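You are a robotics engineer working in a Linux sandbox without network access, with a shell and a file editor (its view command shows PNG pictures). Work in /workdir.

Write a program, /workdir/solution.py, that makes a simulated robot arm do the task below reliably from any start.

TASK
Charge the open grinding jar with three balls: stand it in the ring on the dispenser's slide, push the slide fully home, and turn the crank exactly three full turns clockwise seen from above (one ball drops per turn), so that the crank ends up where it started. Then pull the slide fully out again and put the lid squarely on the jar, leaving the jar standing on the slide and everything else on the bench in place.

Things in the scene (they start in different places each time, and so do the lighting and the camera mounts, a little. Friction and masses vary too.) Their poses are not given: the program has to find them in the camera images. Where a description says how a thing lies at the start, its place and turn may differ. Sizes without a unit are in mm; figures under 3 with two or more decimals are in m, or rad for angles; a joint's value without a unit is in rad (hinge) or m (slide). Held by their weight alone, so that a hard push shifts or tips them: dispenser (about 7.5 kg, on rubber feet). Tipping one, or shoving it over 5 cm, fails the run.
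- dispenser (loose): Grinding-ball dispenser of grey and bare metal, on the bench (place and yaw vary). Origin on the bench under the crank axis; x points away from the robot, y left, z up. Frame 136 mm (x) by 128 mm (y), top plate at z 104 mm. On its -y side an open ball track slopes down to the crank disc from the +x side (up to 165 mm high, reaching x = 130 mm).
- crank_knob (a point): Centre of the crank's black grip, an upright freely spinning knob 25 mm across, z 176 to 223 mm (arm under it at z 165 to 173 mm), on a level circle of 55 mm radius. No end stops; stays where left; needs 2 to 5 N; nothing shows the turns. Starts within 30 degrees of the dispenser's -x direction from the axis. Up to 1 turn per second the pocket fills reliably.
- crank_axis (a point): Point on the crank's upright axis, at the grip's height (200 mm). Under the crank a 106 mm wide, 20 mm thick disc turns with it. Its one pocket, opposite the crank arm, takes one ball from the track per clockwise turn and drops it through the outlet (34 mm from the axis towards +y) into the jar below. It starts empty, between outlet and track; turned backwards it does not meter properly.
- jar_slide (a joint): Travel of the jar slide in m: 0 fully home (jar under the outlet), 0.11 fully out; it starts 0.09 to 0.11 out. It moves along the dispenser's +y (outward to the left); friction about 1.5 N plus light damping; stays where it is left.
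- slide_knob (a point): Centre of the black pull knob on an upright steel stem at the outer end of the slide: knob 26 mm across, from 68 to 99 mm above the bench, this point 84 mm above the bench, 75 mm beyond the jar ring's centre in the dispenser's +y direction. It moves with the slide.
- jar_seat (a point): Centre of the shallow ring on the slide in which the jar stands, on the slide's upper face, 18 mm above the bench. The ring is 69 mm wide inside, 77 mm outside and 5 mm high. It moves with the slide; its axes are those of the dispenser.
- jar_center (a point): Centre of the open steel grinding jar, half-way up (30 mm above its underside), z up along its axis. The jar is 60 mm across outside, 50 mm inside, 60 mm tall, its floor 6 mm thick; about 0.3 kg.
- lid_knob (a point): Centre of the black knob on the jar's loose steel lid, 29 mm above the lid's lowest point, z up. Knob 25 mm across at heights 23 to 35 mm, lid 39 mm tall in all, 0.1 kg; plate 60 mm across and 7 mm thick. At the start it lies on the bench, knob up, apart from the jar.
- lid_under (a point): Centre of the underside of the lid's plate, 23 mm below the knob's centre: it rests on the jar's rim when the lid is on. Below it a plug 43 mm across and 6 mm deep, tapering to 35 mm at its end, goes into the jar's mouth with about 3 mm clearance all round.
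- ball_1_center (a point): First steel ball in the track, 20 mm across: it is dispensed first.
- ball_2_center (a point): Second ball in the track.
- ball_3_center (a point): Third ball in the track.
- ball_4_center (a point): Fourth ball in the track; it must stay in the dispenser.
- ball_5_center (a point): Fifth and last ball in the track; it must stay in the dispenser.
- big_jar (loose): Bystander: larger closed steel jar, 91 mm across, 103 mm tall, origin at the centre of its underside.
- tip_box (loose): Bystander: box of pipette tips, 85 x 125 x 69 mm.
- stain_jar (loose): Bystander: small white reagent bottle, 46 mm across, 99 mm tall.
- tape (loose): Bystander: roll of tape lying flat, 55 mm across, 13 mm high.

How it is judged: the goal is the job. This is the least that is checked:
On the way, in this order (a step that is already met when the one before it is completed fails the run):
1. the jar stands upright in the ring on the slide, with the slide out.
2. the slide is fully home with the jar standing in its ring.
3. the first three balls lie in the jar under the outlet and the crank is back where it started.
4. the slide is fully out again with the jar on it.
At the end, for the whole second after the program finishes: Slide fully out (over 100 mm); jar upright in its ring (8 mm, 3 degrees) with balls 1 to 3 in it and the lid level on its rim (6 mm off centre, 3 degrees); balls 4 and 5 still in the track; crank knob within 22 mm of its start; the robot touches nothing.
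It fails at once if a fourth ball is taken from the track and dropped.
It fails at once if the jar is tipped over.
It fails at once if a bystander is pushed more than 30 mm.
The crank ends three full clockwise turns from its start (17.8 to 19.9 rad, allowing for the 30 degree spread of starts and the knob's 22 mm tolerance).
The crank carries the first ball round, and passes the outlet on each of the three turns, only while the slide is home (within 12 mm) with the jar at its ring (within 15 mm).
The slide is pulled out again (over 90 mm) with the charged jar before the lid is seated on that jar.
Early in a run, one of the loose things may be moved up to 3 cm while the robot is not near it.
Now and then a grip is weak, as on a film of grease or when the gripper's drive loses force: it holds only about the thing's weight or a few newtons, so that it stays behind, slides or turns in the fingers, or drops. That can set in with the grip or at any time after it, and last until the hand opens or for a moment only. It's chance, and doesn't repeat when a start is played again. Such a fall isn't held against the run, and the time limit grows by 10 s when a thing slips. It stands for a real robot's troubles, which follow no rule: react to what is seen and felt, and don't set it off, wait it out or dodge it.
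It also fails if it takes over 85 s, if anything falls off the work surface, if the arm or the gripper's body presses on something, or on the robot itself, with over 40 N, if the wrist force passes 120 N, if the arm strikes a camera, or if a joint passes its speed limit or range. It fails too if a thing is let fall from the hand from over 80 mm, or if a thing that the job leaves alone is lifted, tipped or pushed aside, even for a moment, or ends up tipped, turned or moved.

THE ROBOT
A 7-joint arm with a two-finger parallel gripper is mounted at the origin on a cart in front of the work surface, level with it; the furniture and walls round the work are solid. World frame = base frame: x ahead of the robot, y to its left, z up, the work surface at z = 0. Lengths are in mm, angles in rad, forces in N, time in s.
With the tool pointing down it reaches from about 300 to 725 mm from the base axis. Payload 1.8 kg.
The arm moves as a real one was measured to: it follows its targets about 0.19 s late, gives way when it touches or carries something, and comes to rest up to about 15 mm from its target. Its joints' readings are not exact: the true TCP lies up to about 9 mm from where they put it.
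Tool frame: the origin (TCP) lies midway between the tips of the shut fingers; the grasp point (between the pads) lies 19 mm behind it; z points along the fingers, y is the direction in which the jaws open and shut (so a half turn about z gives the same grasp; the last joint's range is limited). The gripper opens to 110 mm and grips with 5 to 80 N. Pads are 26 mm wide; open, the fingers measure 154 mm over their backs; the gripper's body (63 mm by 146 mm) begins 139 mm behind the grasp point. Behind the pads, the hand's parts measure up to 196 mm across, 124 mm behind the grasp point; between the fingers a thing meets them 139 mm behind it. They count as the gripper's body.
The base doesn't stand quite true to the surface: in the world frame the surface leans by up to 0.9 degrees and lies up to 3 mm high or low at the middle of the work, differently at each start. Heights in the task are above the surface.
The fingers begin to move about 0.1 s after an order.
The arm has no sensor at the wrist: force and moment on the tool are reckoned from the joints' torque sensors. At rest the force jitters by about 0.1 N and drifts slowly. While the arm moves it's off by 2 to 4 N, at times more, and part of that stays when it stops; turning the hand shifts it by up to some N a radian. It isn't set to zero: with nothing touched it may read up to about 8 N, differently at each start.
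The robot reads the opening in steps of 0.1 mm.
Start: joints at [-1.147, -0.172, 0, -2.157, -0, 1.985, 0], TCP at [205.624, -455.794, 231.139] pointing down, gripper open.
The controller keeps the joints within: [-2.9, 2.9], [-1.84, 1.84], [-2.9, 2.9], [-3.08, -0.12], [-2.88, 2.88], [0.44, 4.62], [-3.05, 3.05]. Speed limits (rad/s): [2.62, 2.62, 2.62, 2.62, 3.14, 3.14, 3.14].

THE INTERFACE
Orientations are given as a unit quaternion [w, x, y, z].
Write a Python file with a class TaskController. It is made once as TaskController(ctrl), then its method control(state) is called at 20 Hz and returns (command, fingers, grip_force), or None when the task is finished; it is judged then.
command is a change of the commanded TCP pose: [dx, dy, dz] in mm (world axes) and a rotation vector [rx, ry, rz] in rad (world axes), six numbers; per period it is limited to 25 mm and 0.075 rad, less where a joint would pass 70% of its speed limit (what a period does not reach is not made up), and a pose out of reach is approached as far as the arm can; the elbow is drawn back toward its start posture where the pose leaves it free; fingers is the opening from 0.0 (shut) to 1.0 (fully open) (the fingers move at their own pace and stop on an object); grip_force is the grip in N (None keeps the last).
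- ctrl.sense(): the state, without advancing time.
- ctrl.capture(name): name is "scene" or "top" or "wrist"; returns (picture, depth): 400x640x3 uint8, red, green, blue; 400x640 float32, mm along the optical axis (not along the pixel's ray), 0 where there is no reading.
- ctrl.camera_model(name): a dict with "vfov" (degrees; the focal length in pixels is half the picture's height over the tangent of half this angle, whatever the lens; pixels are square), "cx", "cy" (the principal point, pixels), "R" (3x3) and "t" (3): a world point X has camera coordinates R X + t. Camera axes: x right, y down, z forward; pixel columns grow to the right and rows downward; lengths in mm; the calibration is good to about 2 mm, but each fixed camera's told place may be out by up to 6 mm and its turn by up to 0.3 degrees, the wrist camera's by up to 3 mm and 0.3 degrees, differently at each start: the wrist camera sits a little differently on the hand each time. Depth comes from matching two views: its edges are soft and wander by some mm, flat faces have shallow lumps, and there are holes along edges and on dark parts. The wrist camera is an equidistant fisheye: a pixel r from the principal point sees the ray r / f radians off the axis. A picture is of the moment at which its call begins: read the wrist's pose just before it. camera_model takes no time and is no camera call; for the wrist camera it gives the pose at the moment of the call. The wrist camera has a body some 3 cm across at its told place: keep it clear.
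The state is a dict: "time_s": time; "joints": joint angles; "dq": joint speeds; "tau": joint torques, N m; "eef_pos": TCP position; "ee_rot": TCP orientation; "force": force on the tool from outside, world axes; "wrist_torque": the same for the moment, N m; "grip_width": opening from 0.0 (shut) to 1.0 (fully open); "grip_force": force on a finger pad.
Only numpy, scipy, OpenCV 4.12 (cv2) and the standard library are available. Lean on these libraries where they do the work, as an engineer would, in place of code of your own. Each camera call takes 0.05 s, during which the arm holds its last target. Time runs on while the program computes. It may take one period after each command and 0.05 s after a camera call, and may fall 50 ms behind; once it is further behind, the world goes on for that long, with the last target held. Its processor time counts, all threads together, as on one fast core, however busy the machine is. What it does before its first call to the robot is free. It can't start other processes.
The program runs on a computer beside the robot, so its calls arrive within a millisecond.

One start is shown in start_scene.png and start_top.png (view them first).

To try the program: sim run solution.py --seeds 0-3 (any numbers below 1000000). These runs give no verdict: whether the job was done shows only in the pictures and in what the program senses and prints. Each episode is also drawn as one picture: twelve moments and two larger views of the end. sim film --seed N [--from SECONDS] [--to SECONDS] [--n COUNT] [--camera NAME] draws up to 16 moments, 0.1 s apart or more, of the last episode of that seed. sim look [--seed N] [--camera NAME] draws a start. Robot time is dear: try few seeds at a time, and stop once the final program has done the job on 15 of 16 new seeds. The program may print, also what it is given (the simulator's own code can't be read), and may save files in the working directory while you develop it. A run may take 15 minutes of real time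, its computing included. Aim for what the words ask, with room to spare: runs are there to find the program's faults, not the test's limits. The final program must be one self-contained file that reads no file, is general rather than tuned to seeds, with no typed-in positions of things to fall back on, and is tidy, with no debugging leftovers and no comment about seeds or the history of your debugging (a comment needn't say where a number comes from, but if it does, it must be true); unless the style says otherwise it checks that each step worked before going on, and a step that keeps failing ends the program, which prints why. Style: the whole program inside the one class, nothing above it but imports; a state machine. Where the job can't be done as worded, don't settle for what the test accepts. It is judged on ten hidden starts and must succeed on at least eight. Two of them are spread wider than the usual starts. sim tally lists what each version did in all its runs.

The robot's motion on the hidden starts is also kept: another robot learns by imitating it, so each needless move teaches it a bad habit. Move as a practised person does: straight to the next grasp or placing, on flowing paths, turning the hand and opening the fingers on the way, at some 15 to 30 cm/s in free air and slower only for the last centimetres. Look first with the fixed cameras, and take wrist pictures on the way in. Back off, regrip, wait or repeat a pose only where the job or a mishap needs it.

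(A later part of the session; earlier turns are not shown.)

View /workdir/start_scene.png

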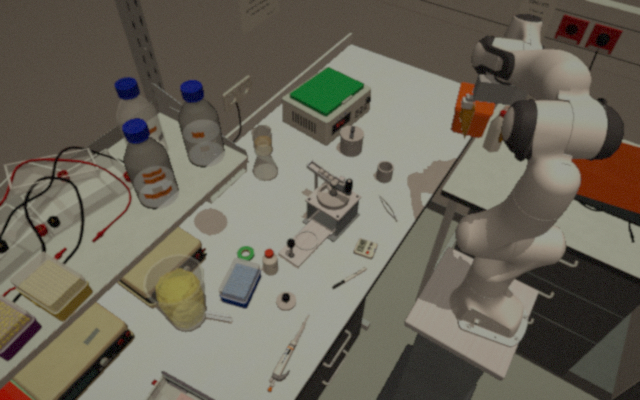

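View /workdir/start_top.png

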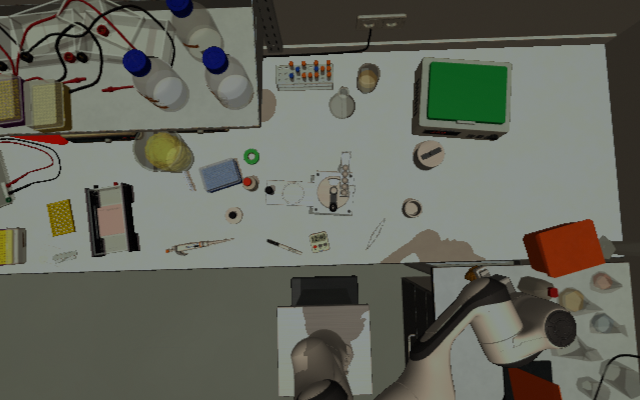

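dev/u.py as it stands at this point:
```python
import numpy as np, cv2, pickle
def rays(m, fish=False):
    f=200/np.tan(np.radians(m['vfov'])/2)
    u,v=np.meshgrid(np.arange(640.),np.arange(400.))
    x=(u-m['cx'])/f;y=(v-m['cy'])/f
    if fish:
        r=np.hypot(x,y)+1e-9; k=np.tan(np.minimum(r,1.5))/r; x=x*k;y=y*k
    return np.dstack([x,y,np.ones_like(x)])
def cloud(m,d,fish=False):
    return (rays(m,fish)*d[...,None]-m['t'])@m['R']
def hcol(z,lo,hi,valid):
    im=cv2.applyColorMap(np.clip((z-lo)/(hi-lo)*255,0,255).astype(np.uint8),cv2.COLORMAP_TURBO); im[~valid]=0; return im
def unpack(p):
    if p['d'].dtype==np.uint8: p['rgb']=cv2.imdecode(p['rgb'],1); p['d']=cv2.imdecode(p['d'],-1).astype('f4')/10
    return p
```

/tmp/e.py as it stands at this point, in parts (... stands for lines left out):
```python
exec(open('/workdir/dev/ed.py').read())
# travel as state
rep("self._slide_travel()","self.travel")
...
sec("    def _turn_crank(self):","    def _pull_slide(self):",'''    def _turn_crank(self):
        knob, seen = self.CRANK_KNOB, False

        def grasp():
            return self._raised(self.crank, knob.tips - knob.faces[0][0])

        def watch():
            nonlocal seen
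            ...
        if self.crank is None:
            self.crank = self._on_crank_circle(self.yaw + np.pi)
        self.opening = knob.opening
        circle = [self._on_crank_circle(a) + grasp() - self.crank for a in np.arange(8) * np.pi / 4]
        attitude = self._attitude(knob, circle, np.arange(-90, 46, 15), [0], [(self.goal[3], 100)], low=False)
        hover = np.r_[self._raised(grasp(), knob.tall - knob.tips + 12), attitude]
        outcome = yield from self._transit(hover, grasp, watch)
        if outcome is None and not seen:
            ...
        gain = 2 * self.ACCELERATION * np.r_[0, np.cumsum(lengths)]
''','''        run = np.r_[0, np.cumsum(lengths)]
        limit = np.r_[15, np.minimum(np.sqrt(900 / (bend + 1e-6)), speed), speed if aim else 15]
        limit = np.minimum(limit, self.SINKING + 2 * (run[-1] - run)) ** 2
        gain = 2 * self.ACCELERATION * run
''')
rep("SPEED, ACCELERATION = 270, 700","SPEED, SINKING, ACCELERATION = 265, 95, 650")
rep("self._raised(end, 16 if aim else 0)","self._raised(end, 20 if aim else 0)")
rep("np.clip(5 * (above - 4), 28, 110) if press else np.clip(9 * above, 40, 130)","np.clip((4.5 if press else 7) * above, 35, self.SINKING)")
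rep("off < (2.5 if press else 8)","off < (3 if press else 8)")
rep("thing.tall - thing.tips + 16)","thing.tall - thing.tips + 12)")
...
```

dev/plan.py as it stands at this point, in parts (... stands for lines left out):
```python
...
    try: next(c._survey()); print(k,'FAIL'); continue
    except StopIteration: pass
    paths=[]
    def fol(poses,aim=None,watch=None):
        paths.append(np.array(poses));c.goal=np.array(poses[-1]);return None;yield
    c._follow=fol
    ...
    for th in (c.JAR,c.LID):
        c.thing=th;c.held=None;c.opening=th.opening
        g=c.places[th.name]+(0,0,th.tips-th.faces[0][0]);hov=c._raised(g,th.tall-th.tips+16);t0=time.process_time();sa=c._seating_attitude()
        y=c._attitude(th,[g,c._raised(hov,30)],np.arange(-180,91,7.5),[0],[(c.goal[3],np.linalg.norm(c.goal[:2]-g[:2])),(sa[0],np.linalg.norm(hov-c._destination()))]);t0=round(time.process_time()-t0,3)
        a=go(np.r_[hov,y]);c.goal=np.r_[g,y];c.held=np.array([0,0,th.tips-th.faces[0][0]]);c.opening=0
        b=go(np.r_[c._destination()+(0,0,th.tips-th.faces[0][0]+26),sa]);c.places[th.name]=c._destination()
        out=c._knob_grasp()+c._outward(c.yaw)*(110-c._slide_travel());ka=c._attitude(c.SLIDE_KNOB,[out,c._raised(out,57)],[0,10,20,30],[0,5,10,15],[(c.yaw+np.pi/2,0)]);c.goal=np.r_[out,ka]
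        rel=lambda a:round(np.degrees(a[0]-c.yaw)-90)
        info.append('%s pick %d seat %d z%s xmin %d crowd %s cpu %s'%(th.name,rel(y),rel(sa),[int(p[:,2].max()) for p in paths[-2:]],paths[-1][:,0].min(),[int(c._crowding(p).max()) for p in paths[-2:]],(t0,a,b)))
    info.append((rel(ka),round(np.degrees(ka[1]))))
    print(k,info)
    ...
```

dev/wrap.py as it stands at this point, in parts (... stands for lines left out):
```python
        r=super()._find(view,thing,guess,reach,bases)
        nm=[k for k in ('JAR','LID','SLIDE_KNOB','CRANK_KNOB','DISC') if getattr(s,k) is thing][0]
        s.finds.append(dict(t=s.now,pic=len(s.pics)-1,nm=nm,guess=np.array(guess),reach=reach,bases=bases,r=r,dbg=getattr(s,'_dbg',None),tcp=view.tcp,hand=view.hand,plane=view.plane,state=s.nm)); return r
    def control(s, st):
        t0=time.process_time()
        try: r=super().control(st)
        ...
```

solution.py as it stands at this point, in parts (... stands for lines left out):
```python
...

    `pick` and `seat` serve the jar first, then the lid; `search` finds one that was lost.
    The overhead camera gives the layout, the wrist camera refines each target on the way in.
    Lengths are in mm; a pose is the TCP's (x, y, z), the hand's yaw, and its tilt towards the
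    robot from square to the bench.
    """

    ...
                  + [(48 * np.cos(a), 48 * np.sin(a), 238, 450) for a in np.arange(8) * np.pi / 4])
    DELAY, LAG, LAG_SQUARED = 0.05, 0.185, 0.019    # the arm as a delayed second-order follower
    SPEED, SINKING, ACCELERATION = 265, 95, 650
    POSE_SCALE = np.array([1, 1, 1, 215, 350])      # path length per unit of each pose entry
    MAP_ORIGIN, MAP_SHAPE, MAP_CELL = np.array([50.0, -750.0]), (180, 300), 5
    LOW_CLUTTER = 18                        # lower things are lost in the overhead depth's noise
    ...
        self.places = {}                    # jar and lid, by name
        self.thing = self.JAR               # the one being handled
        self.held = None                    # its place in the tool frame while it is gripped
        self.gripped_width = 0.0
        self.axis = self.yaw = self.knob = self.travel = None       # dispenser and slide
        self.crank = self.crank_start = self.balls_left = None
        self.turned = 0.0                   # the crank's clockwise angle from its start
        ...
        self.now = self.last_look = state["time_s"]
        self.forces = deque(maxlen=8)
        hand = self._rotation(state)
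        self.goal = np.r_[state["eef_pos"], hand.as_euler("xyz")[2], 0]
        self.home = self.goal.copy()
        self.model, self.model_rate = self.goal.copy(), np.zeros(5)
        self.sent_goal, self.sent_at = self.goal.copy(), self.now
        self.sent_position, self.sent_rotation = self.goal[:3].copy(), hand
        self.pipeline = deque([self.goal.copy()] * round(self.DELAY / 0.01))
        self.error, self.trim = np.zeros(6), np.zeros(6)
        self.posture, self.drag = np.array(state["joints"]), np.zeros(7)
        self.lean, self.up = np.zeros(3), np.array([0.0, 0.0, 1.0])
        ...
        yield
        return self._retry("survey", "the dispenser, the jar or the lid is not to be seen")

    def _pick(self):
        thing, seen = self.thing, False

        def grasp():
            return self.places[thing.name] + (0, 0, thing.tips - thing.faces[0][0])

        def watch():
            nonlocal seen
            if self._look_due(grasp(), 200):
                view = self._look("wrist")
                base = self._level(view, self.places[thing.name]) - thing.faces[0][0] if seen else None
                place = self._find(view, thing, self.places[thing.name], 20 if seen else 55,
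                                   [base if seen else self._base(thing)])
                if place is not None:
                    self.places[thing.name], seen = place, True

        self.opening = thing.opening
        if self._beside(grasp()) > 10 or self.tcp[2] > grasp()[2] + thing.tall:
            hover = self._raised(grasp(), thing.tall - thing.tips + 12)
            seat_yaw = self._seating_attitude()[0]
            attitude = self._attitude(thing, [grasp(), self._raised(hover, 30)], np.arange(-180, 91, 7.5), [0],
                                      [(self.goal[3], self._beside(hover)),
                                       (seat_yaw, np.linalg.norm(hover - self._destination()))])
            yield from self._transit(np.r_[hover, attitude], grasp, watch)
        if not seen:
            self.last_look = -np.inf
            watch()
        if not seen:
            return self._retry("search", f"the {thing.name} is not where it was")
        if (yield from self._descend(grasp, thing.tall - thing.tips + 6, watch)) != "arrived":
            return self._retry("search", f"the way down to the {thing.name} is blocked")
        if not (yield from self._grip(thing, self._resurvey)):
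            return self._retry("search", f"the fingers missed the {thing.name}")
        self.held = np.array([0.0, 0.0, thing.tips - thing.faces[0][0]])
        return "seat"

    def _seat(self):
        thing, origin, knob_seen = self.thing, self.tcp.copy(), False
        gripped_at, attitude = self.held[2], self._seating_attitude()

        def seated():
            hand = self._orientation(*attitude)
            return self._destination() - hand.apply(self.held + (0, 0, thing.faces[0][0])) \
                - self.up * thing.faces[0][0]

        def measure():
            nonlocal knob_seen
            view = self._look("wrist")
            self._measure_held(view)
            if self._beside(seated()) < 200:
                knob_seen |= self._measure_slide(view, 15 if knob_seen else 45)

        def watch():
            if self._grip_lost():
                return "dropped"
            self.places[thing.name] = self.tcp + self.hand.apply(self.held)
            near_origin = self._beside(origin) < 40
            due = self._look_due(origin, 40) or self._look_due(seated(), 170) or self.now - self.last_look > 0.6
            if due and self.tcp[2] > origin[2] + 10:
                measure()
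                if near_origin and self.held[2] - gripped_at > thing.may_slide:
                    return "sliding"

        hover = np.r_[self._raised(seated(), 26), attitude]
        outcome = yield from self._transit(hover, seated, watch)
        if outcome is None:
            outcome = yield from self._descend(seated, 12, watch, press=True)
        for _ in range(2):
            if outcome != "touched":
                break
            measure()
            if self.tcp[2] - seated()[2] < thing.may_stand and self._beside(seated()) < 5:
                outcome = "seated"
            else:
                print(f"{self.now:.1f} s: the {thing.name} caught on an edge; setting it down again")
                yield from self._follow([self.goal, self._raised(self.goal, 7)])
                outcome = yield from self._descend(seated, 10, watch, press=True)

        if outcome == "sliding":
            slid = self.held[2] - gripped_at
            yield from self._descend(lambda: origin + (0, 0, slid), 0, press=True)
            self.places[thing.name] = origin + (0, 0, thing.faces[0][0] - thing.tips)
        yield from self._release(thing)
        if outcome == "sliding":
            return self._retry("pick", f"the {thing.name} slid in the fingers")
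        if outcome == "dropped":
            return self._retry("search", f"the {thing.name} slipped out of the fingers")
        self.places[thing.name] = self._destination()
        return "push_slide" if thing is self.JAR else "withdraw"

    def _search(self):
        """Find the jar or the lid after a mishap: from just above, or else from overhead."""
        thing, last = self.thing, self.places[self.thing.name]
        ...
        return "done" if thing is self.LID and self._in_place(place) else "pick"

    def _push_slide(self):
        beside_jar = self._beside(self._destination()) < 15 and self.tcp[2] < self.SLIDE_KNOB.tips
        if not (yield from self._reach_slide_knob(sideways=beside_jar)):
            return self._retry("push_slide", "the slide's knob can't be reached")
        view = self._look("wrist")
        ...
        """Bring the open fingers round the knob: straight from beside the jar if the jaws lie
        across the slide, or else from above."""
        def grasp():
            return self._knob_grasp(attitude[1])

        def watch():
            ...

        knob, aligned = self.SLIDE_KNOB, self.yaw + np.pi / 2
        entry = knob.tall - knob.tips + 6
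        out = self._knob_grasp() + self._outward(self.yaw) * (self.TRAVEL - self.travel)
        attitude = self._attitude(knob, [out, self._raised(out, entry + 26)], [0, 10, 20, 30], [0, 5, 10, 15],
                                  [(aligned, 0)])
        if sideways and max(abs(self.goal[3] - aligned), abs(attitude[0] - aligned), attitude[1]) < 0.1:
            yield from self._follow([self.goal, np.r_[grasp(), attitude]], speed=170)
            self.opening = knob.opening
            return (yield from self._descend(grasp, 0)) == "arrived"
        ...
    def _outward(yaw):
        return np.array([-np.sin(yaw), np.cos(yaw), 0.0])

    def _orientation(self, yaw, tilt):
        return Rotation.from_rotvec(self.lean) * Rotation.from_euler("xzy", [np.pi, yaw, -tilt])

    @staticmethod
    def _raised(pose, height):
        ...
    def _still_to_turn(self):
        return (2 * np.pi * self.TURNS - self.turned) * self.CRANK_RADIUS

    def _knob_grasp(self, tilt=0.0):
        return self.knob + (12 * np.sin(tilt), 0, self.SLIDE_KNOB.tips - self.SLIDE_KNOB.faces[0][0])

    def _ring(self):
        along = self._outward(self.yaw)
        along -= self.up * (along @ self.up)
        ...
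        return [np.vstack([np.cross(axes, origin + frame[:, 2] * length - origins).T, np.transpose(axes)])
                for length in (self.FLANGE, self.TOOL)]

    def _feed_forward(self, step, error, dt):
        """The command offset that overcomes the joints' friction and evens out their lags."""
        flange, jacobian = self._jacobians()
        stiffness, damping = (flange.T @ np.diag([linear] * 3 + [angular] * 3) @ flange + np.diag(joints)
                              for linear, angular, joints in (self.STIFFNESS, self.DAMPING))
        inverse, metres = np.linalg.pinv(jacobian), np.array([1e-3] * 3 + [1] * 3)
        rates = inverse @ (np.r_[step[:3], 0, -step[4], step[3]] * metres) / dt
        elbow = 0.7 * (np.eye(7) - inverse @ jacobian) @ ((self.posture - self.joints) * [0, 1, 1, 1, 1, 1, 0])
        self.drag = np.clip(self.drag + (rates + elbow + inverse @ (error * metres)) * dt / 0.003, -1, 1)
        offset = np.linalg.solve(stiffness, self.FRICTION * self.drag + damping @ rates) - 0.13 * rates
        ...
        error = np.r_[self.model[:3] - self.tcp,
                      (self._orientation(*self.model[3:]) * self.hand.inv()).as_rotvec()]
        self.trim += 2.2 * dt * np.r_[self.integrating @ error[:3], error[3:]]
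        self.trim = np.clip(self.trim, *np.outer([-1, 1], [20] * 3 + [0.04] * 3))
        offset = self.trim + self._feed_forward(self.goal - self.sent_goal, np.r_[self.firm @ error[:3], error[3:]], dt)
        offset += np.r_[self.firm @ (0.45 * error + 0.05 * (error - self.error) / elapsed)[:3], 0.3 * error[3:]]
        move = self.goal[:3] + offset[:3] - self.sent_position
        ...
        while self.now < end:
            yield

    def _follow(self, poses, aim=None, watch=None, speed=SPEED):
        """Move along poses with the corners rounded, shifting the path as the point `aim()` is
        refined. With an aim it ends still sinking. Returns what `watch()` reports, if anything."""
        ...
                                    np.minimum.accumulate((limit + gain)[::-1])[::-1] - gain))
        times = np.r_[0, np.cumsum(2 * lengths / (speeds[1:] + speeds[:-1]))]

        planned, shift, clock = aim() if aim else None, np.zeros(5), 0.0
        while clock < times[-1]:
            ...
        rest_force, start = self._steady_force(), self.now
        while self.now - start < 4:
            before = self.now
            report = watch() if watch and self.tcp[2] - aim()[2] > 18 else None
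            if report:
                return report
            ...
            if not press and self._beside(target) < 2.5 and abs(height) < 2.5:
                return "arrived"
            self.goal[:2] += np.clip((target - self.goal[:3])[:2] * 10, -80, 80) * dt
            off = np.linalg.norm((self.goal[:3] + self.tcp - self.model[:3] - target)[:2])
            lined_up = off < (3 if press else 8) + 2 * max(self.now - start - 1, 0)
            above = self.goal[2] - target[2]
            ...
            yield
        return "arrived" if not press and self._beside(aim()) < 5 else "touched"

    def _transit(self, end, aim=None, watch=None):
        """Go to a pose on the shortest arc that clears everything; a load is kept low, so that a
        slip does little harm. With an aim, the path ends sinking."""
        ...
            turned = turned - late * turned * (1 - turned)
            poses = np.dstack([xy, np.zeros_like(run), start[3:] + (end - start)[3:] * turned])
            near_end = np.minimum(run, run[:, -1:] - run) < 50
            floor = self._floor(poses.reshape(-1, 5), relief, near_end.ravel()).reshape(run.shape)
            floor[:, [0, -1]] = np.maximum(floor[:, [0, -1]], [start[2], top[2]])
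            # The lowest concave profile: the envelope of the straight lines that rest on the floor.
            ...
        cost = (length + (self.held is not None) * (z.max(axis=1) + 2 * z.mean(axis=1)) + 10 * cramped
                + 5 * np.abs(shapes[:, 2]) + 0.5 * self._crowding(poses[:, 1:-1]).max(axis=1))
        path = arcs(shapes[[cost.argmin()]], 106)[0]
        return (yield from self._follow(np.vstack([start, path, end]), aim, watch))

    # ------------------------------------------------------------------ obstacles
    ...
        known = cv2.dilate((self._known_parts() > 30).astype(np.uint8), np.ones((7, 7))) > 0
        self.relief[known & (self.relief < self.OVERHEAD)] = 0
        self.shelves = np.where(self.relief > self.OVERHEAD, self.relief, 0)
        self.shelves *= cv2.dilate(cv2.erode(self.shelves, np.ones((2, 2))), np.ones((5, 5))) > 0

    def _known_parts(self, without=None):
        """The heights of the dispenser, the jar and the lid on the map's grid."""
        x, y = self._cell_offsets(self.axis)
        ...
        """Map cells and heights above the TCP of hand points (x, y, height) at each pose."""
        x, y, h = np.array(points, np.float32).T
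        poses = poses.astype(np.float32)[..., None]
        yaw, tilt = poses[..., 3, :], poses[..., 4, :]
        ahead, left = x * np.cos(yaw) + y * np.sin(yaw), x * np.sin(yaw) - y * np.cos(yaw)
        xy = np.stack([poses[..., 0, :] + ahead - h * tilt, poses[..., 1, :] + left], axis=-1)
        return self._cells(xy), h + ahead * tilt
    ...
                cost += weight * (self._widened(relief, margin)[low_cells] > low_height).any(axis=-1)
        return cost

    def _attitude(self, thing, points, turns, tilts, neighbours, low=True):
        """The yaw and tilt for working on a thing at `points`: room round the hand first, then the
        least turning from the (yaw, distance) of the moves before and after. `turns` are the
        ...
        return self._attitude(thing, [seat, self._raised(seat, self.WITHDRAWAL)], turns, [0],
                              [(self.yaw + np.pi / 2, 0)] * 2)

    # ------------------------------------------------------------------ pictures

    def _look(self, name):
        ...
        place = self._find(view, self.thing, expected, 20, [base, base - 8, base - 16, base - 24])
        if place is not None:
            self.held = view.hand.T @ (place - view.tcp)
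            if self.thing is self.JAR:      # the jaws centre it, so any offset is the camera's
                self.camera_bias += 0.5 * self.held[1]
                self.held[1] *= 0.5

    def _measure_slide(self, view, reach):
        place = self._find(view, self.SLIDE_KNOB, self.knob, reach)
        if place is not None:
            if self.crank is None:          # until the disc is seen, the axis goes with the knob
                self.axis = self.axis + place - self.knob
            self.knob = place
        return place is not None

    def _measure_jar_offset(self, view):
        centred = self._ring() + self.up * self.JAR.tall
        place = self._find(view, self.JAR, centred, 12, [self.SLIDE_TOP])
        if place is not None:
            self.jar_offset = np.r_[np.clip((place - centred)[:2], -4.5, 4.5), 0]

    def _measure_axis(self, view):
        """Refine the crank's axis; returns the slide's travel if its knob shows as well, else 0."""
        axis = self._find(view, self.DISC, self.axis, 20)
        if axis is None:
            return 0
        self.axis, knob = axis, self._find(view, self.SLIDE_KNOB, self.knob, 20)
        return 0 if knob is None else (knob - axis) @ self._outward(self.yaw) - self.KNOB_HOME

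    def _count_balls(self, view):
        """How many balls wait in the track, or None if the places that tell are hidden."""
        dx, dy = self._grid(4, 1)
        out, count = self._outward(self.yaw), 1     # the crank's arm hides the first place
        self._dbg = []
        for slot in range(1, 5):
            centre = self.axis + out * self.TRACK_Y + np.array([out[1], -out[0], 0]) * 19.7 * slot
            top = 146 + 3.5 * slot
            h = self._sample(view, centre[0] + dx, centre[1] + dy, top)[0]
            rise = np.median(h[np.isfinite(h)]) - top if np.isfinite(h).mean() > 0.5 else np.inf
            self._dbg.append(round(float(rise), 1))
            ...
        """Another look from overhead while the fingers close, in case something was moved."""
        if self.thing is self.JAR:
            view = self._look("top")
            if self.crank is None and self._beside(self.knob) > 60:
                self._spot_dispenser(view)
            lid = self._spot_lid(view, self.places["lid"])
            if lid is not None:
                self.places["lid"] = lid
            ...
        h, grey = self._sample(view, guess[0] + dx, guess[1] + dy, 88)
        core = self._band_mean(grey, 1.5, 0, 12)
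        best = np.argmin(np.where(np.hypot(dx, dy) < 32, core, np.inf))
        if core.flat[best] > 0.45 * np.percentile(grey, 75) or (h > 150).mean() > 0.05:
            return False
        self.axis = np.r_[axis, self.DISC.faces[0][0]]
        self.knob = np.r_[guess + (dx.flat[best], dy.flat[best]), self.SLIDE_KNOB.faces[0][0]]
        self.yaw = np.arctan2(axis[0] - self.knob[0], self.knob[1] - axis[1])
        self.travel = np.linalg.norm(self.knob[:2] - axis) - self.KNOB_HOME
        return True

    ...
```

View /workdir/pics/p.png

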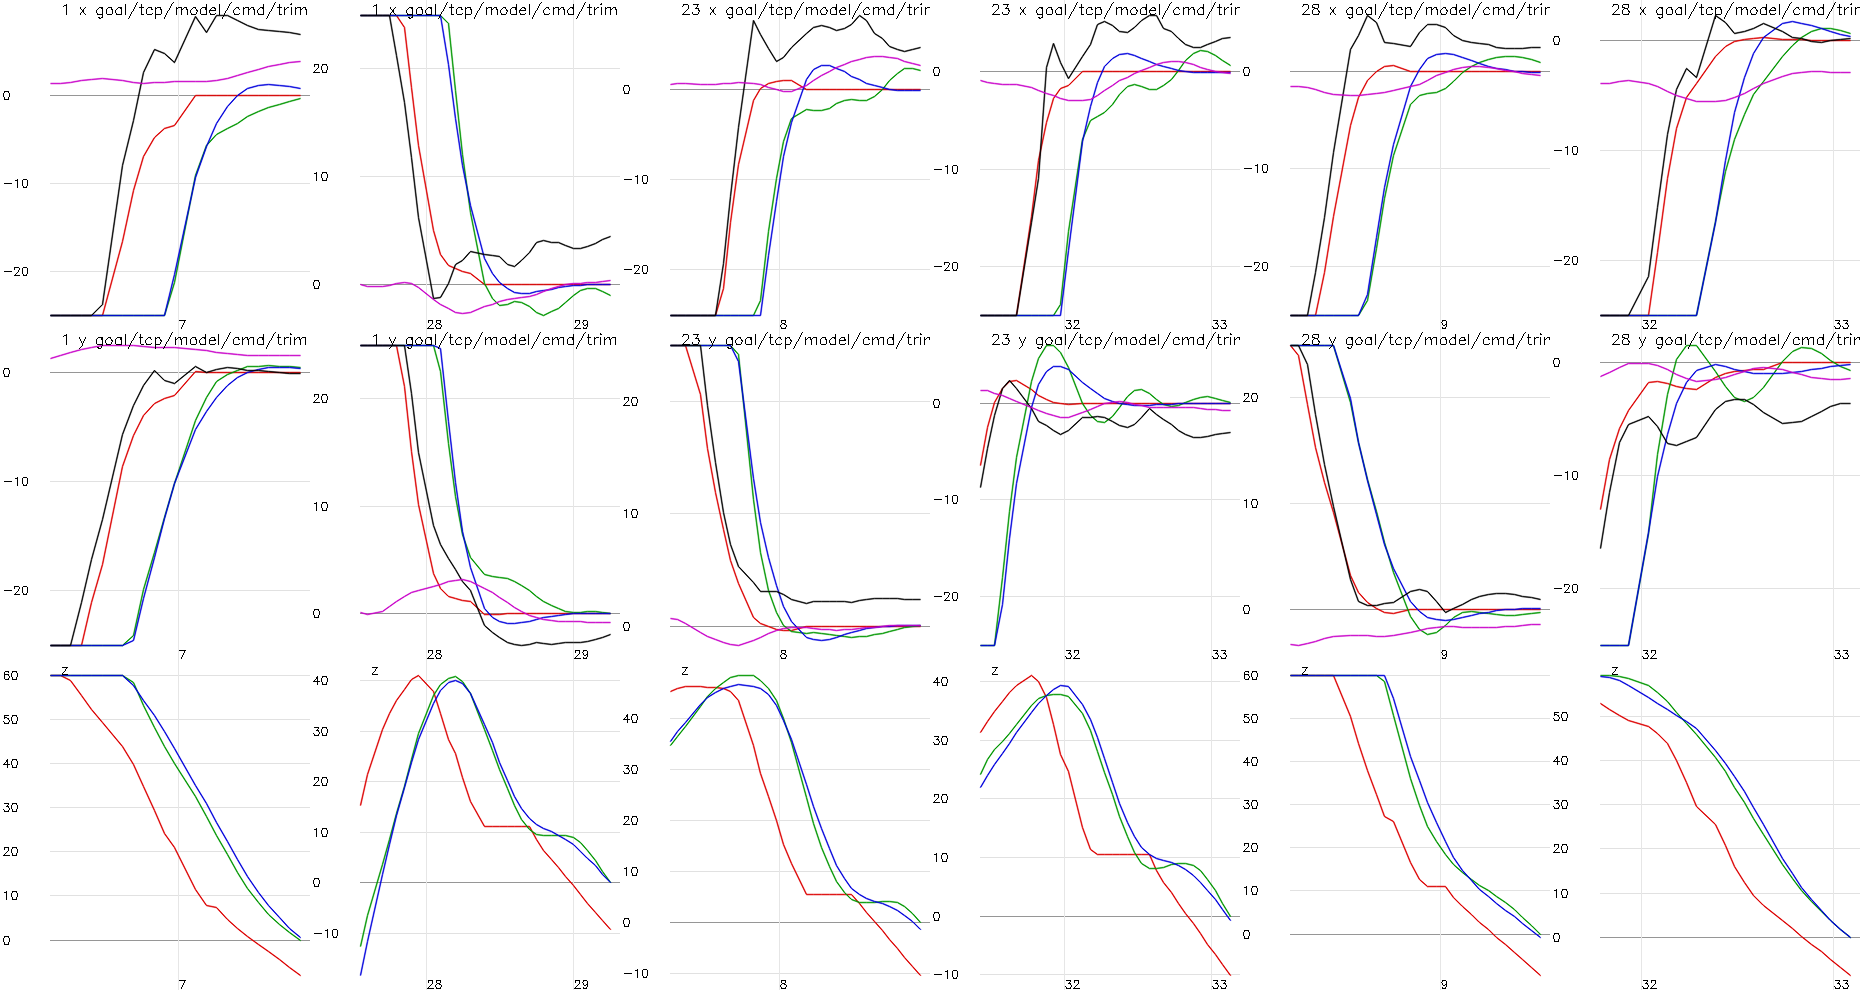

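```bash
cd /workdir; cat > dev/a15.py <<'E'
from u import *; import sys
from types import SimpleNamespace
sys.path.insert(0,'/workdir'); from solution import TaskController as T
np.set_printoptions(suppress=True,precision=1,linewidth=200)
for sd in sys.argv[1:]:
    d=pickle.load(open(f'/workdir/data/run{sd}.pkl','rb'));o=[]
    for p in [p for p in d['pics'] if p['n']=='top'][:2]:
        unpack(p);c=T(SimpleNamespace(sense=lambda:p['st'],camera_model=lambda n:p['m'],capture=lambda n:(p['rgb'],p['d'])))
        v=c._look('top')
        if not c._spot_dispenser(v):continue
        a=c._trace_edges(v,c.axis[:2],124,(53,));y=np.arctan2(a[0]-c.knob[0],c.knob[1]-a[1])
        o.append((round(np.degrees(c.yaw-d['yaw']),2),round(np.degrees(y-d['yaw']),2),a-c.axis[:2]))
    print(sd,o)
    # slide edges in the wrist pictures
    for k,p in enumerate(d['pics']):
        fs={f['nm']:f for f in d['finds'] if f['pic']==k and f['r'] is not None}
        if not(p['state'].startswith('seat') and 'JAR' in fs and 'SLIDE_KNOB' in fs):continue
        unpack(p);c=T(SimpleNamespace(sense=lambda:p['st'],camera_model=lambda n:p['m'],capture=lambda n:(p['rgb'],p['d'])));c.camera_bias=p['bias']
        v=c._look('wrist');c.knob=fs['SLIDE_KNOB']['r'];c.yaw=d['yaw'];ring=c._ring()
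        dx,dy=c._grid(50,.5);h,g=c._sample(v,ring[0]+dx,ring[1]+dy,21)
        flat=np.abs(h-19.5)<5;lv=np.median(h[flat]);e=np.where(flat,np.clip(h-lv,-1,3),0).astype('f4')
        r=np.hypot(*c._grid(44,.5));K=np.exp(-.5*((r-36.5)/2)**2);K=(K-.0).astype('f4')
        B=(np.abs(r-36.5)<6).astype('f4');F=flat.astype('f4');mt=lambda a,b:cv2.matchTemplate(a,b,cv2.TM_CCORR)
        n=mt(F,B)+1;s=mt(e,K*B)-mt(e,B)*mt(F,K*B)/n
        sh=np.array(np.unravel_index(s.argmax(),s.shape))*.5-6;Rm=np.array([c._outward(c.yaw-np.pi/2)[:2],c._outward(c.yaw)[:2]])
        print('   ',k,'dist %.0f'%np.linalg.norm(v.tcp[:2]-ring[:2]),'z %.0f'%v.tcp[2],'ring depth-prior',Rm@sh,'s %.0f'%s.max(),'lv %.1f'%lv)
E
python3 dev/a15.py 8 88 1 23 28
```

```text
8 [(np.float64(-0.14), np.float64(-0.14), array([0., 0.])), (np.float64(0.32), np.float64(0.0), array([-1.5,  2. ]))]
    7 dist 201 z 74 ring depth-prior [-2.1 -0.7] s 896 lv 18.7
    8 dist 146 z 82 ring depth-prior [ 0.6 -2.6] s 1237 lv 18.5
    9 dist 76 z 89 ring depth-prior [-0.4  0.6] s 2155 lv 18.4
    10 dist 7 z 77 ring depth-prior [-0.9  0.6] s 1925 lv 18.5
    11 dist 3 z 40 ring depth-prior [0.6 0.4] s 2214 lv 18.9
88 [(np.float64(0.26), np.float64(0.26), array([0., 0.])), (np.float64(-0.06), np.float64(-0.06), array([0., 0.]))]
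    12 dist 159 z 85 ring depth-prior [3.4 0.9] s 3822 lv 18.5
    13 dist 87 z 86 ring depth-prior [-0.9 -0.6] s 2190 lv 18.6
    14 dist 16 z 88 ring depth-prior [0.5 0.1] s 1651 lv 18.5
    15 dist 7 z 63 ring depth-prior [-0.6  0.4] s 1769 lv 18.6
    16 dist 2 z 43 ring depth-prior [0. 0.] s 2172 lv 18.9
1 [(np.float64(1.08), np.float64(0.66), array([-2. ,  1.5])), (np.float64(0.98), np.float64(0.63), array([-2. ,  2.5]))]
    11 dist 154 z 125 ring depth-prior [5.4 3.3] s 3740 lv 18.3
    12 dist 78 z 116 ring depth-prior [2.9 1.4] s 4002 lv 18.3
    13 dist 15 z 85 ring depth-prior [0.6 0.4] s 2201 lv 18.4
    14 dist 2 z 47 ring depth-prior [1.6 0.1] s 2176 lv 18.9
23 [(np.float64(-0.93), np.float64(-1.72), array([-3. , -1.5])), (np.float64(0.2), np.float64(0.2), array([0., 0.]))]
    8 dist 167 z 78 ring depth-prior [ 0.7 -4.5] s 1813 lv 18.6
    9 dist 114 z 87 ring depth-prior [-1.  -0.1] s 2318 lv 18.6
    10 dist 46 z 96 ring depth-prior [-0.5  0.5] s 1798 lv 18.6
    11 dist 2 z 77 ring depth-prior [0.5 0.5] s 2165 lv 18.6
    12 dist 2 z 45 ring depth-prior [0.5 0.5] s 2133 lv 19.0
28 [(np.float64(1.2), np.float64(1.2), array([0., 0.]))]
    10 dist 130 z 137 ring depth-prior [ 2.  -1.5] s 975 lv 18.8
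    11 dist 50 z 140 ring depth-prior [0. 0.] s 1582 lv 18.5
    12 dist 4 z 88 ring depth-prior [ 1. -0.] s 2058 lv 18.6
    13 dist 3 z 43 ring depth-prior [ 1.5 -0. ] s 2071 lv 18.9
```

```bash
cd /workdir; cat > dev/a16.py <<'E'
from u import *; import sys
from scipy import signal
R=[]
for sd in sys.argv[1:]:
    d=pickle.load(open(f'/workdir/data/run{sd}.pkl','rb'));L=d['L']
    t=np.array([l['t'] for l in L]);g=lambda k:np.array([l[k][:3] for l in L]);T=np.arange(t[0],t[-1],.01)
    z=lambda A:A[np.searchsorted(t,T,'right')-1];li=lambda A:np.c_[[np.interp(T,t,A[:,k]) for k in range(3)]].T
    e=g('err');u=g('trim')+.45*e+.05*np.gradient(e,t,axis=0)
    b,a=signal.bilinear([1],[.017,.185,1],100);Gu=np.roll(signal.lfilter(b,a,z(u),axis=0),5,0);D=li(e)+Gu
    from scipy.ndimage import gaussian_filter1d as gf
    M=li(g('model'));V=gf(M,5,0,order=1)*100;A=gf(M,5,0,order=2)*1e4
    ok=np.array(['transit' in l['nm'] or l['nm']=='pick/descend' for l in L]);ok=z(ok);held=z(np.array([l['w']>55 and l['w']<60 and l['sq']>5 for l in L]))
    r=M[:,:2]/np.linalg.norm(M[:,:2],axis=1)[:,None];ro=lambda X:np.c_[(X[:,:2]*r).sum(1),X[:,1]*r[:,0]-X[:,0]*r[:,1],X[:,2]]
    R.append([x[ok] for x in (ro(D),ro(V),ro(A),held,M)])
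D,V,A,H,M=[np.concatenate(x) for x in zip(*R)]
for k in range(3):
    X=np.c_[V[:,k],A[:,k],np.tanh(V[:,k]/20),np.tanh(V[:,2-k]/20)*(k!=1),H,(M[:,2]-100)/100,np.ones(len(H))];c=np.linalg.lstsq(X,D[:,k],rcond=None)[0];print(k,c.round(4),D[:,k].std().round(2),(D[:,k]-X@c).std().round(2))
E
python3 dev/a16.py 8 1 23 28
```

```text
0 [-0.0088  0.0033  0.4559 -0.674   0.7062 -1.2833 -0.6602] 2.42 2.1
1 [ 6.2000e-03 -5.0000e-04  7.3330e-01  0.0000e+00  1.0251e+00  2.4450e-01
 -9.3780e-01] 2.87 2.51
2 [ 3.1000e-03  5.0000e-03  8.6180e-01 -1.5240e-01  3.5044e+00 -1.9790e-01
  9.4210e-01] 2.98 1.84
```

```bash
cd /workdir; cat > dev/a17.py <<'E'
from u import *; import sys
from types import SimpleNamespace
sys.path.insert(0,'/workdir'); from solution import TaskController as T
np.set_printoptions(suppress=True,precision=1,linewidth=200)
for sd in sys.argv[1:]:
    d=pickle.load(open(f'/workdir/data/run{sd}.pkl','rb'));o=[];o2=[]
    for k,p in enumerate(d['pics']):
        fs={f['nm']:f for f in d['finds'] if f['pic']==k and f['r'] is not None}
        if not(p['state'].startswith('seat') and ('JAR' in fs or 'LID' in fs)):continue
        unpack(p);c=T(SimpleNamespace(sense=lambda:p['st'],camera_model=lambda n:p['m'],capture=lambda n:(p['rgb'],p['d'])));c.camera_bias=p['bias']
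        v=c._look('wrist');rim=fs.get('JAR',fs.get('LID'))['r']
        P=(v.eye-rim+(v.rays[::2,::2]*v.depth[::2,::2,None]).reshape(-1,3)@v.R)@v.hand
        if 'JAR' in fs:
            P=P[(np.abs(P[:,1])<15)&(P[:,2]>12)&(P[:,2]<48)&(np.abs(P[:,0]-30)<16)]
            o.append(np.median(P[:,0]-np.sqrt(900-P[:,1]**2))*60/np.median(P[:,2]))
    print(sd,np.array(o))
E
python3 dev/a17.py 8 88 1 23 28
```

```text
8 [-1.3 -0.5 -1.7 -1.5 -0.5 -1.7]
88 [-1.7 -1.5 -2.9 -1.2 -1.7 -1.1 -0.8 -0.9 -0.6 -1.2]
1 [-2.  -2.2 -1.7 -1.6 -2.  -0.6 -1.5 -1.1]
23 [-0.4 -1.5 -1.2 -1.  -1.1 -0.8 -0.7]
28 [ 0.3 -0.5 -0.4 -0.2 -0.6  0.1 -0.1]
```

```bash
cd /workdir; cat > /tmp/e.py <<'E'
exec(open('/workdir/dev/ed.py').read())
rep("a pose is the TCP's (x, y, z), the hand's yaw, and its tilt towards the\n    robot from square to the bench.","a pose is the TCP's (x, y, z) and the hand's attitude: its yaw, and how far\n    it leans towards the robot (tilt) and about the jaws' axis (pitch) to keep clear of a shelf.")
rep("[1, 1, 1, 215, 350])     ","[1, 1, 1, 215, 350, 350])")
rep('hand.as_euler("xyz")[2], 0]','hand.as_euler("xyz")[2], 0, 0]')
rep("np.zeros(5)","np.zeros(6)");rep("reshape(-1, 5)","reshape(-1, 6)")
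rep('''    def _orientation(self, yaw, tilt):
        return Rotation.from_rotvec(self.lean) * Rotation.from_euler("xzy", [np.pi, yaw, -tilt])
''','''    def _orientation(self, yaw, tilt, pitch):
        return Rotation.from_rotvec(self.lean - (0, tilt, 0)) * Rotation.from_euler("xyz", [np.pi, pitch, yaw])

    def _grasp(self, thing, place, attitude=(0, 0, 0)):
        """Where the TCP goes to grip a thing at `place` on the lower part of the pads."""
        yaw, tilt, pitch = attitude
        return place + (14 * (tilt - pitch * np.cos(yaw)), -14 * pitch * np.sin(yaw),
                        thing.tips - thing.faces[0][0] + 10 * abs(pitch))
''')
sec("    def _knob_grasp(","    def _ring(","")
rep('''    def _feed_forward(self, step, error, dt):''','''    def _feed_forward(self, error, dt):''')
rep("        rates = inverse @ (np.r_[step[:3], 0, -step[4], step[3]] * metres) / dt\n","        turn = self._orientation(*self.goal[3:]) * self._orientation(*self.sent_goal[3:]).inv()\n        rates = inverse @ (np.r_[(self.goal - self.sent_goal)[:3], turn.as_rotvec()] * metres) / dt\n")
rep("self._feed_forward(self.goal - self.sent_goal, ","self._feed_forward(")
rep("[20] * 3 + [0.04] * 3","[14] * 3 + [0.04] * 3")
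sec("    def _pick(self):","    def _search(self):",'''    def _pick(self):
        thing, seen, attitude = self.thing, False, self.goal[3:].copy()

        def grasp():
            return self._grasp(thing, self.places[thing.name], attitude)

        def watch():
            nonlocal seen
            if self._look_due(grasp(), 200):
                place = self._find(self._look("wrist"), thing, self.places[thing.name], 20 if seen else 55,
                                   [self._base(thing)])
                if place is not None:
                    self.places[thing.name], seen = place, True

        self.opening, entry = thing.opening, thing.tall - thing.tips + 6
        if self._beside(grasp()) > 12 or self.tcp[2] > grasp()[2] + entry + 50:
            seating = self._seating_attitude()
            attitude = self._attitude(
                thing, [grasp(), self._raised(grasp(), entry + 36)],
                [(turn, 0, np.degrees(seating[2])) for turn in np.arange(-180, 91, 7.5)],
                [(self.goal[3], self._beside(grasp())), (seating[0], np.linalg.norm(grasp() - self._ring()))])
            yield from self._transit(np.r_[self._raised(grasp(), entry + 6), attitude], grasp, watch)
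        if not seen:
            self.last_look = -np.inf
            watch()
        if not seen:
            return self._retry("search", f"the {thing.name} is not where it was")
        if (yield from self._descend(grasp, entry, watch)) != "arrived":
            return self._retry("search", f"the way down to the {thing.name} is blocked")
        if not (yield from self._grip(thing, self._resurvey)):
            return self._retry("search", f"the fingers missed the {thing.name}")
        self.held = self.hand.inv().apply(self.places[thing.name] - self.tcp) * (1, 0, 1)
        self.skew = 0.0
        return "seat"

    def _seat(self):
        thing, origin, knob_seen = self.thing, self.tcp.copy(), False
        picked_at, gripped_at, attitude = self.places[thing.name], self.held[2], self._seating_attitude(self.goal[5])

        def seated():
            return self._destination() - self._orientation(*attitude).apply(self.held + (self.skew, 0, 0))

        def measure():
            nonlocal knob_seen
            view = self._look("wrist")
            self._measure_held(view)
            if self._beside(seated()) < 200 and self._measure_slide(view, 15 if knob_seen else 45):
                knob_seen = True
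                if thing is self.JAR and self._beside(seated()) < 60:
                    self._measure_ring(view)

        def watch():
            if self._grip_lost():
                return "dropped"
            self.places[thing.name] = self.tcp + self.hand.apply(self.held)
            due = self._look_due(origin, 40) or self._look_due(seated(), 170) or self.now - self.last_look > 0.6
            if due and np.linalg.norm(self.tcp - origin) > 10 and self.tcp[2] > seated()[2] + 12 or \\
                    due and self._beside(seated()) > 20 and self.tcp[2] > origin[2] + 10:
                measure()
                if self._beside(origin) < 40 and self.held[2] - gripped_at > thing.may_slide:
                    return "sliding"

        outcome = yield from self._transit(np.r_[self._raised(seated(), 26), attitude], seated, watch, sinking=75)
        outcome = outcome or (yield from self._descend(seated, 12, watch, press=True))
        for _ in range(2):
            if outcome != "touched":
                break
            measure()
            if self.tcp[2] - seated()[2] < thing.may_stand + abs(self.skew) / 2 and self._beside(seated()) < 5:
                break
            print(f"{self.now:.1f} s: the {thing.name} caught on an edge; setting it down again")
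            yield from self._follow([self.goal, self._raised(self.goal, 7)])
            outcome = yield from self._descend(seated, 10, watch, press=True)

        if outcome == "sliding":
            yield from self._descend(lambda: self._raised(origin, self.held[2] - gripped_at), 0, press=True)
        yield from self._release(thing)
        if outcome == "sliding":
            self.places[thing.name] = picked_at
            return self._retry("pick", f"the {thing.name} slid in the fingers")
        if outcome == "dropped":
            return self._retry("search", f"the {thing.name} slipped out of the fingers")
        self.places[thing.name] = self._destination()
        return "push_slide" if thing is self.JAR else "withdraw"

''')
rep('''            if due and np.linalg.norm(self.tcp - origin) > 10 and self.tcp[2] > seated()[2] + 12 or \\
                    due and self._beside(seated()) > 20 and self.tcp[2] > origin[2] + 10:
''','''            if due and np.linalg.norm(self.tcp - origin) > 10 and np.linalg.norm(self.tcp - seated()) > 12:
''')
rep("report = watch() if watch and self.tcp[2] - aim()[2] > 18 else None","report = watch() if watch and (press or self.tcp[2] - aim()[2] > 18) else None")
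rep("        self.gripped_width = 0.0\n","        self.skew = 0.0                     # how far the gripped jar's foot has swung out\n        self.gripped_width = 0.0\n")
rep("self.SLIDE_KNOB.tips\n        if not","self.SLIDE_KNOB.tips\n        if not")
rep('''        def grasp():
            return self._raised(self.crank, knob.tips - knob.faces[0][0])
''','''        def grasp():
            return self._grasp(knob, self.crank)
''')
rep('''        circle = [self._on_crank_circle(a) + grasp() - self.crank for a in np.arange(8) * np.pi / 4]
        attitude = self._attitude(knob, circle, np.arange(-90, 46, 15), [0], [(self.goal[3], 100)], low=False)
''','''        circle = [self._grasp(knob, self._on_crank_circle(bearing)) for bearing in np.arange(8) * np.pi / 4]
        attitude = self._attitude(knob, circle, [(turn, 0, 0) for turn in range(-90, 46, 15)],
                                  [(self.goal[3], 100)], low=False)
''')
rep("return self._knob_grasp(attitude[1])","return self._grasp(knob, self.knob, attitude)")
sec("        out = self._knob_grasp()","            yield from self._follow([self.goal, np.r_[grasp(), attitude]]",'''        out = self._grasp(knob, self.knob) + self._outward(self.yaw) * (self.TRAVEL - self.travel)
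        attitude = self._attitude(knob, [out, self._raised(out, entry + 26)],
                                  [(turn, tilt, 0) for turn in range(0, 31, 10) for tilt in range(0, 21, 5)],
                                  [(aligned, 0)])
        if sideways and np.abs(np.array([self.goal[3:], attitude]) - (aligned, 0, 0)).max() < 0.1:
''')
rep("watch=None, speed=SPEED):","watch=None, speed=SPEED, sinking=SINKING):")
rep("limit = np.minimum(limit, self.SINKING + 2","limit = np.minimum(limit, sinking + 2")
rep("def _transit(self, end, aim=None, watch=None):","def _transit(self, end, aim=None, watch=None, sinking=SINKING):")
rep("np.vstack([start, path, end]), aim, watch))","np.vstack([start, path, end]), aim, watch, sinking=sinking))")
rep("np.clip((4.5 if press else 7) * above, 35, self.SINKING)","np.clip(4 * above, 33, 75) if press else np.clip(7 * above, 35, self.SINKING)")
rep("off = np.linalg.norm((self.goal[:3] + self.tcp - self.model[:3] - target)[:2])","off = min(self._beside(target), self._beside(target + self.model[:3] - self.goal[:3]))")
rep('''        yaw, tilt = poses[..., 3, :], poses[..., 4, :]
''','''        yaw, tilt, pitch = poses[..., 3, :], poses[..., 4, :], poses[..., 5, :]
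        x, h = x + h * pitch, h - x * pitch
''')
sec("    def _attitude(","    # ------------------------------------------------------------------ pictures",'''    def _attitude(self, thing, points, options, neighbours, low=True):
        """The best of the attitudes `options` (degrees, from jaws across the slide) for working on a
        thing at `points`: room round the hand first, then the least leaning and the least turning
        from the (yaw, distance) of the moves before and after."""
        options = np.radians(options) + (self.yaw + np.pi / 2, 0, 0)
        options = options[np.abs(options[:, 0] - np.arctan2(points[0][1], points[0][0])) < self.LAST_JOINT]
        poses = np.array([[np.r_[point, option] for point in points] for option in options])
        cost = self._crowding(poses, self._obstacles(thing) if low else None, thing.opening).max(axis=1)
        cost += np.abs(options[:, 1:]) @ self.POSE_SCALE[4:]
        for yaw, distance in neighbours:
            cost += np.hypot(distance + 50, self.POSE_SCALE[3] * (options[:, 0] - yaw))
        return options[cost.argmin()]

    def _seating_attitude(self, pitch=None):
        """The attitude for setting the thing down; the pitch can't change once it is gripped."""
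        seat = self._grasp(self.thing, self._destination())
        turns = range(-20, 41, 10) if self.thing is self.JAR else range(-60, 91, 10)
        pitches = range(-18, 19, 6) if pitch is None else [np.degrees(pitch)]
        return self._attitude(self.thing, [seat, self._raised(seat, 30), self._raised(seat, 62)],
                              [(turn, 0, angle) for turn in turns for angle in pitches],
                              [(self.yaw + np.pi / 2, 0)] * 2)

''')
rep("        self.shelves *= cv2.dilate(cv2.erode(self.shelves, np.ones((2, 2))), np.ones((5, 5))) > 0\n","        self.shelves *= cv2.dilate(cv2.erode(self.shelves, np.ones((2, 2))), np.ones((5, 5))) > 0\n        self.shelves = cv2.dilate(self.shelves, np.ones((5, 5)))    # depth has holes along edges\n")
sec("            if self.thing is self.JAR:      # the jaws","    def _measure_slide(",'''            if self.thing is self.JAR:      # the jaws centre it, so any offset is the camera's
                self.camera_bias += 0.5 * self.held[1]
                self.held[1] *= 0.5
                self._measure_skew(view, place)

    def _measure_skew(self, view, rim):
        """Whether the jar has swung about the jaws' axis, from its wall below the rim."""
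        up = self.up / np.linalg.norm(self.up)
        ahead = np.cross(up, view.hand[:, 1])
        points = view.eye - rim + (view.rays[::2, ::2] * view.depth[::2, ::2, None]).reshape(-1, 3) @ view.R
        x, y, z = (points @ np.c_[ahead, view.hand[:, 1], -up]).T
        wall = (np.abs(y) < 15) & (z > 12) & (z < 48) & (np.abs(x - 30) < 16)
        if wall.sum() > 20:
            swing = np.median(x[wall] - np.sqrt(29.5 ** 2 - y[wall] ** 2)) * self.JAR.tall / np.median(z[wall])
            self.skew = swing if abs(swing) > 2.5 else 0.0

    def _measure_ring(self, view):
        """Turn the slide's direction about its knob towards the low ridge that the ring makes."""
        ring, cell, slack = self._ring(), 0.5, 6
        dx, dy = self._grid(44 + slack, cell)
        h = self._sample(view, ring[0] + dx, ring[1] + dy, self.SLIDE_TOP + 3)[0]
        slide = np.abs(h - self.SLIDE_TOP - 1.5) < 5
        if slide.mean() < 0.1:
            return
        rise = np.where(slide, np.clip(h - np.median(h[slide]), -1, 3), 0)
        off_ring = np.hypot(*self._grid(44, cell)) - 36.5
        ridge = np.exp(-0.5 * (off_ring / 2) ** 2) - 0.42 * (np.abs(off_ring) < 6)
        score = cv2.matchTemplate(rise.astype(np.float32), ridge.astype(np.float32), cv2.TM_CCORR)
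        shift = np.array(np.unravel_index(score.argmax(), score.shape)) * cell - slack
        out = self._outward(self.yaw)[:2]
        self._dbg2 = (score.max(), shift @ out, shift @ (out[1], -out[0]))
        if score.max() > 900 and abs(shift @ out) < 2.5:
            self.yaw += 0.45 * (shift @ (out[1], -out[0])) / self.KNOB_TO_RING

''')
rep('''            if self.crank is None and self._beside(self.knob) > 60:
                self._spot_dispenser(view)
''','''            if self.crank is None and self._off_dispenser(*self.tcp[:2]):
                self._spot_dispenser(view)
''')
rep('''        if core.flat[best] > 0.45 * np.percentile(grey, 75) or (h > 150).mean() > 0.05:
            return False
''','''        if core.flat[best] > 0.45 * np.percentile(grey, 75) or (h > 150).mean() > 0.05:
            if self.axis is not None and quality > 0.6 and np.linalg.norm(axis - self.axis[:2]) > 8:
                moved = np.r_[axis - self.axis[:2], 0]      # the arm hides the knob
                self.axis, self.knob = self.axis + moved, self.knob + moved
            return False
''')
save()
s=open('/workdir/dev/plan.py').read()
s=s.replace("c._attitude(th,[g,c._raised(hov,30)],np.arange(-180,91,7.5),[0],","c._attitude(th,[g,c._raised(hov,26)],[(t,0,np.degrees(sa[2])) for t in np.arange(-180,91,7.5)],").replace("c._knob_grasp()","c._grasp(c.SLIDE_KNOB,c.knob)").replace("c._slide_travel()","c.travel").replace("[0,10,20,30],[0,5,10,15]","[(a,b,0) for a in (0,10,20,30) for b in range(0,21,5)]").replace("def fol(poses,aim=None,watch=None)","def fol(poses,aim=None,watch=None,**k)")
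s=s.replace("seat %d z","seat %d/%d z").replace("rel(sa),","rel(sa),round(np.degrees(sa[2])),").replace("(t0,a,b)))","round(t0+a,2)))")
open('/workdir/dev/plan.py','w').write(s)
s=open('/workdir/dev/wrap.py').read()
s=s.replace("    def control(s, st):","    def _measure_ring(s,view):\n        s._dbg2=None; super()._measure_ring(view); s.ev.append((s.now,s.now,'ring',np.round(s._dbg2 or 0,1),round(np.degrees(s.yaw),2),round(s.skew,1)))\n    def control(s, st):")
open('/workdir/dev/wrap.py','w').write(s)
E
python3 /tmp/e.py;  OMP_NUM_THREADS=1 python3 dev/plan.py "[0,2,4,9,13,12,15,19,24,26,28,31,45,94,85,88,95,60,92,51]"
```

```text
0 ['jar pick -90 seat 0/0 z[231, 124] xmin 323 crowd [0, 0] cpu 0.04', 'lid pick 0 seat 0/0 z[119, 136] xmin 422 crowd [0, 0] cpu 0.03', (0, 0)]
2 ['jar pick -90 seat 0/0 z[231, 86] xmin 392 crowd [0, 0] cpu 0.03', 'lid pick 0 seat 0/0 z[119, 135] xmin 460 crowd [0, 0] cpu 0.04', (0, 0)]
4 ['jar pick -98 seat 10/18 z[231, 86] xmin 402 crowd [0, 0] cpu 0.04', 'lid pick -8 seat -10/-12 z[120, 135] xmin 464 crowd [0, 0] cpu 0.03', (0, 5)]
9 ['jar pick -15 seat 0/0 z[231, 85] xmin 491 crowd [0, 0] cpu 0.03', 'lid pick 0 seat 0/0 z[149, 135] xmin 399 crowd [0, 0] cpu 0.03', (0, 5)]
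13 ['jar pick -37 seat 0/0 z[231, 85] xmin 411 crowd [0, 0] cpu 0.04', 'lid pick 0 seat 0/0 z[120, 135] xmin 416 crowd [0, 0] cpu 0.03', (0, 5)]
12 ['jar pick -60 seat 0/0 z[231, 86] xmin 440 crowd [0, 0] cpu 0.04', 'lid pick -75 seat 0/0 z[153, 135] xmin 444 crowd [0, 0] cpu 0.04', (0, 0)]
15 ['jar pick -105 seat 20/18 z[231, 136] xmin 431 crowd [0, 0] cpu 0.03', 'lid pick 15 seat 30/12 z[121, 135] xmin 477 crowd [0, 60] cpu 0.04', (0, 10)]
19 ['jar pick 60 seat 0/0 z[243, 85] xmin 499 crowd [60, 60] cpu 0.03', 'lid pick 0 seat 0/0 z[200, 142] xmin 367 crowd [0, 0] cpu 0.04', (0, 0)]
24 ['jar pick -38 seat 0/0 z[231, 85] xmin 366 crowd [0, 0] cpu 0.04', 'lid pick 0 seat 0/0 z[200, 203] xmin 491 crowd [0, 0] cpu 0.04', (0, 0)]
26 ['jar pick -90 seat 0/-6 z[231, 86] xmin 427 crowd [0, 0] cpu 0.03', 'lid pick 0 seat 0/-6 z[123, 135] xmin 444 crowd [0, 0] cpu 0.04', (0, 15)]
28 ['jar pick -53 seat 0/0 z[231, 86] xmin 396 crowd [4360, 4360] cpu 0.03', 'lid pick 0 seat 0/0 z[119, 135] xmin 394 crowd [0, 0] cpu 0.04', (0, 0)]
31 ['jar pick 75 seat 0/0 z[231, 85] xmin 533 crowd [0, 0] cpu 0.04', 'lid pick 0 seat 0/0 z[122, 135] xmin 444 crowd [0, 0] cpu 0.04', (0, 10)]
45 ['jar pick -45 seat 0/0 z[231, 85] xmin 405 crowd [0, 0] cpu 0.03', 'lid pick 45 seat 0/0 z[211, 153] xmin 449 crowd [0, 0] cpu 0.04', (0, 15)]
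94 ['jar pick -38 seat 0/-6 z[231, 85] xmin 444 crowd [0, 0] cpu 0.04', 'lid pick 8 seat 0/-6 z[121, 135] xmin 417 crowd [0, 0] cpu 0.04', (10, 10)]
85 ['jar pick -60 seat -20/-18 z[231, 86] xmin 474 crowd [0, 60] cpu 0.04', 'lid pick -60 seat 0/-12 z[123, 135] xmin 449 crowd [0, 360] cpu 0.04', (0, 15)]
88 ['jar pick -105 seat -20/-18 z[231, 207] xmin 380 crowd [0, 60] cpu 0.04', 'lid pick -68 seat -40/-12 z[123, 135] xmin 556 crowd [0, 60] cpu 0.04', (20, 20)]
95 ['jar pick -75 seat 0/-12 z[231, 99] xmin 516 crowd [0, 360] cpu 0.04', 'lid pick 0 seat 0/-12 z[123, 135] xmin 437 crowd [0, 360] cpu 0.04', (0, 15)]
60 ['jar pick -172 seat 0/0 z[231, 85] xmin 536 crowd [0, 0] cpu 0.04', 'lid pick -15 seat 0/0 z[242, 136] xmin 440 crowd [0, 0] cpu 0.04', (10, 0)]
92 ['jar pick -30 seat 0/0 z[231, 86] xmin 469 crowd [0, 0] cpu 0.04', 'lid pick 0 seat 0/0 z[153, 135] xmin 360 crowd [0, 0] cpu 0.04', (0, 0)]
51 ['jar pick -45 seat 0/-12 z[231, 116] xmin 445 crowd [0, 0] cpu 0.04', 'lid pick 8 seat 0/-12 z[120, 135] xmin 379 crowd [60, 0] cpu 0.04', (10, 5)]
```

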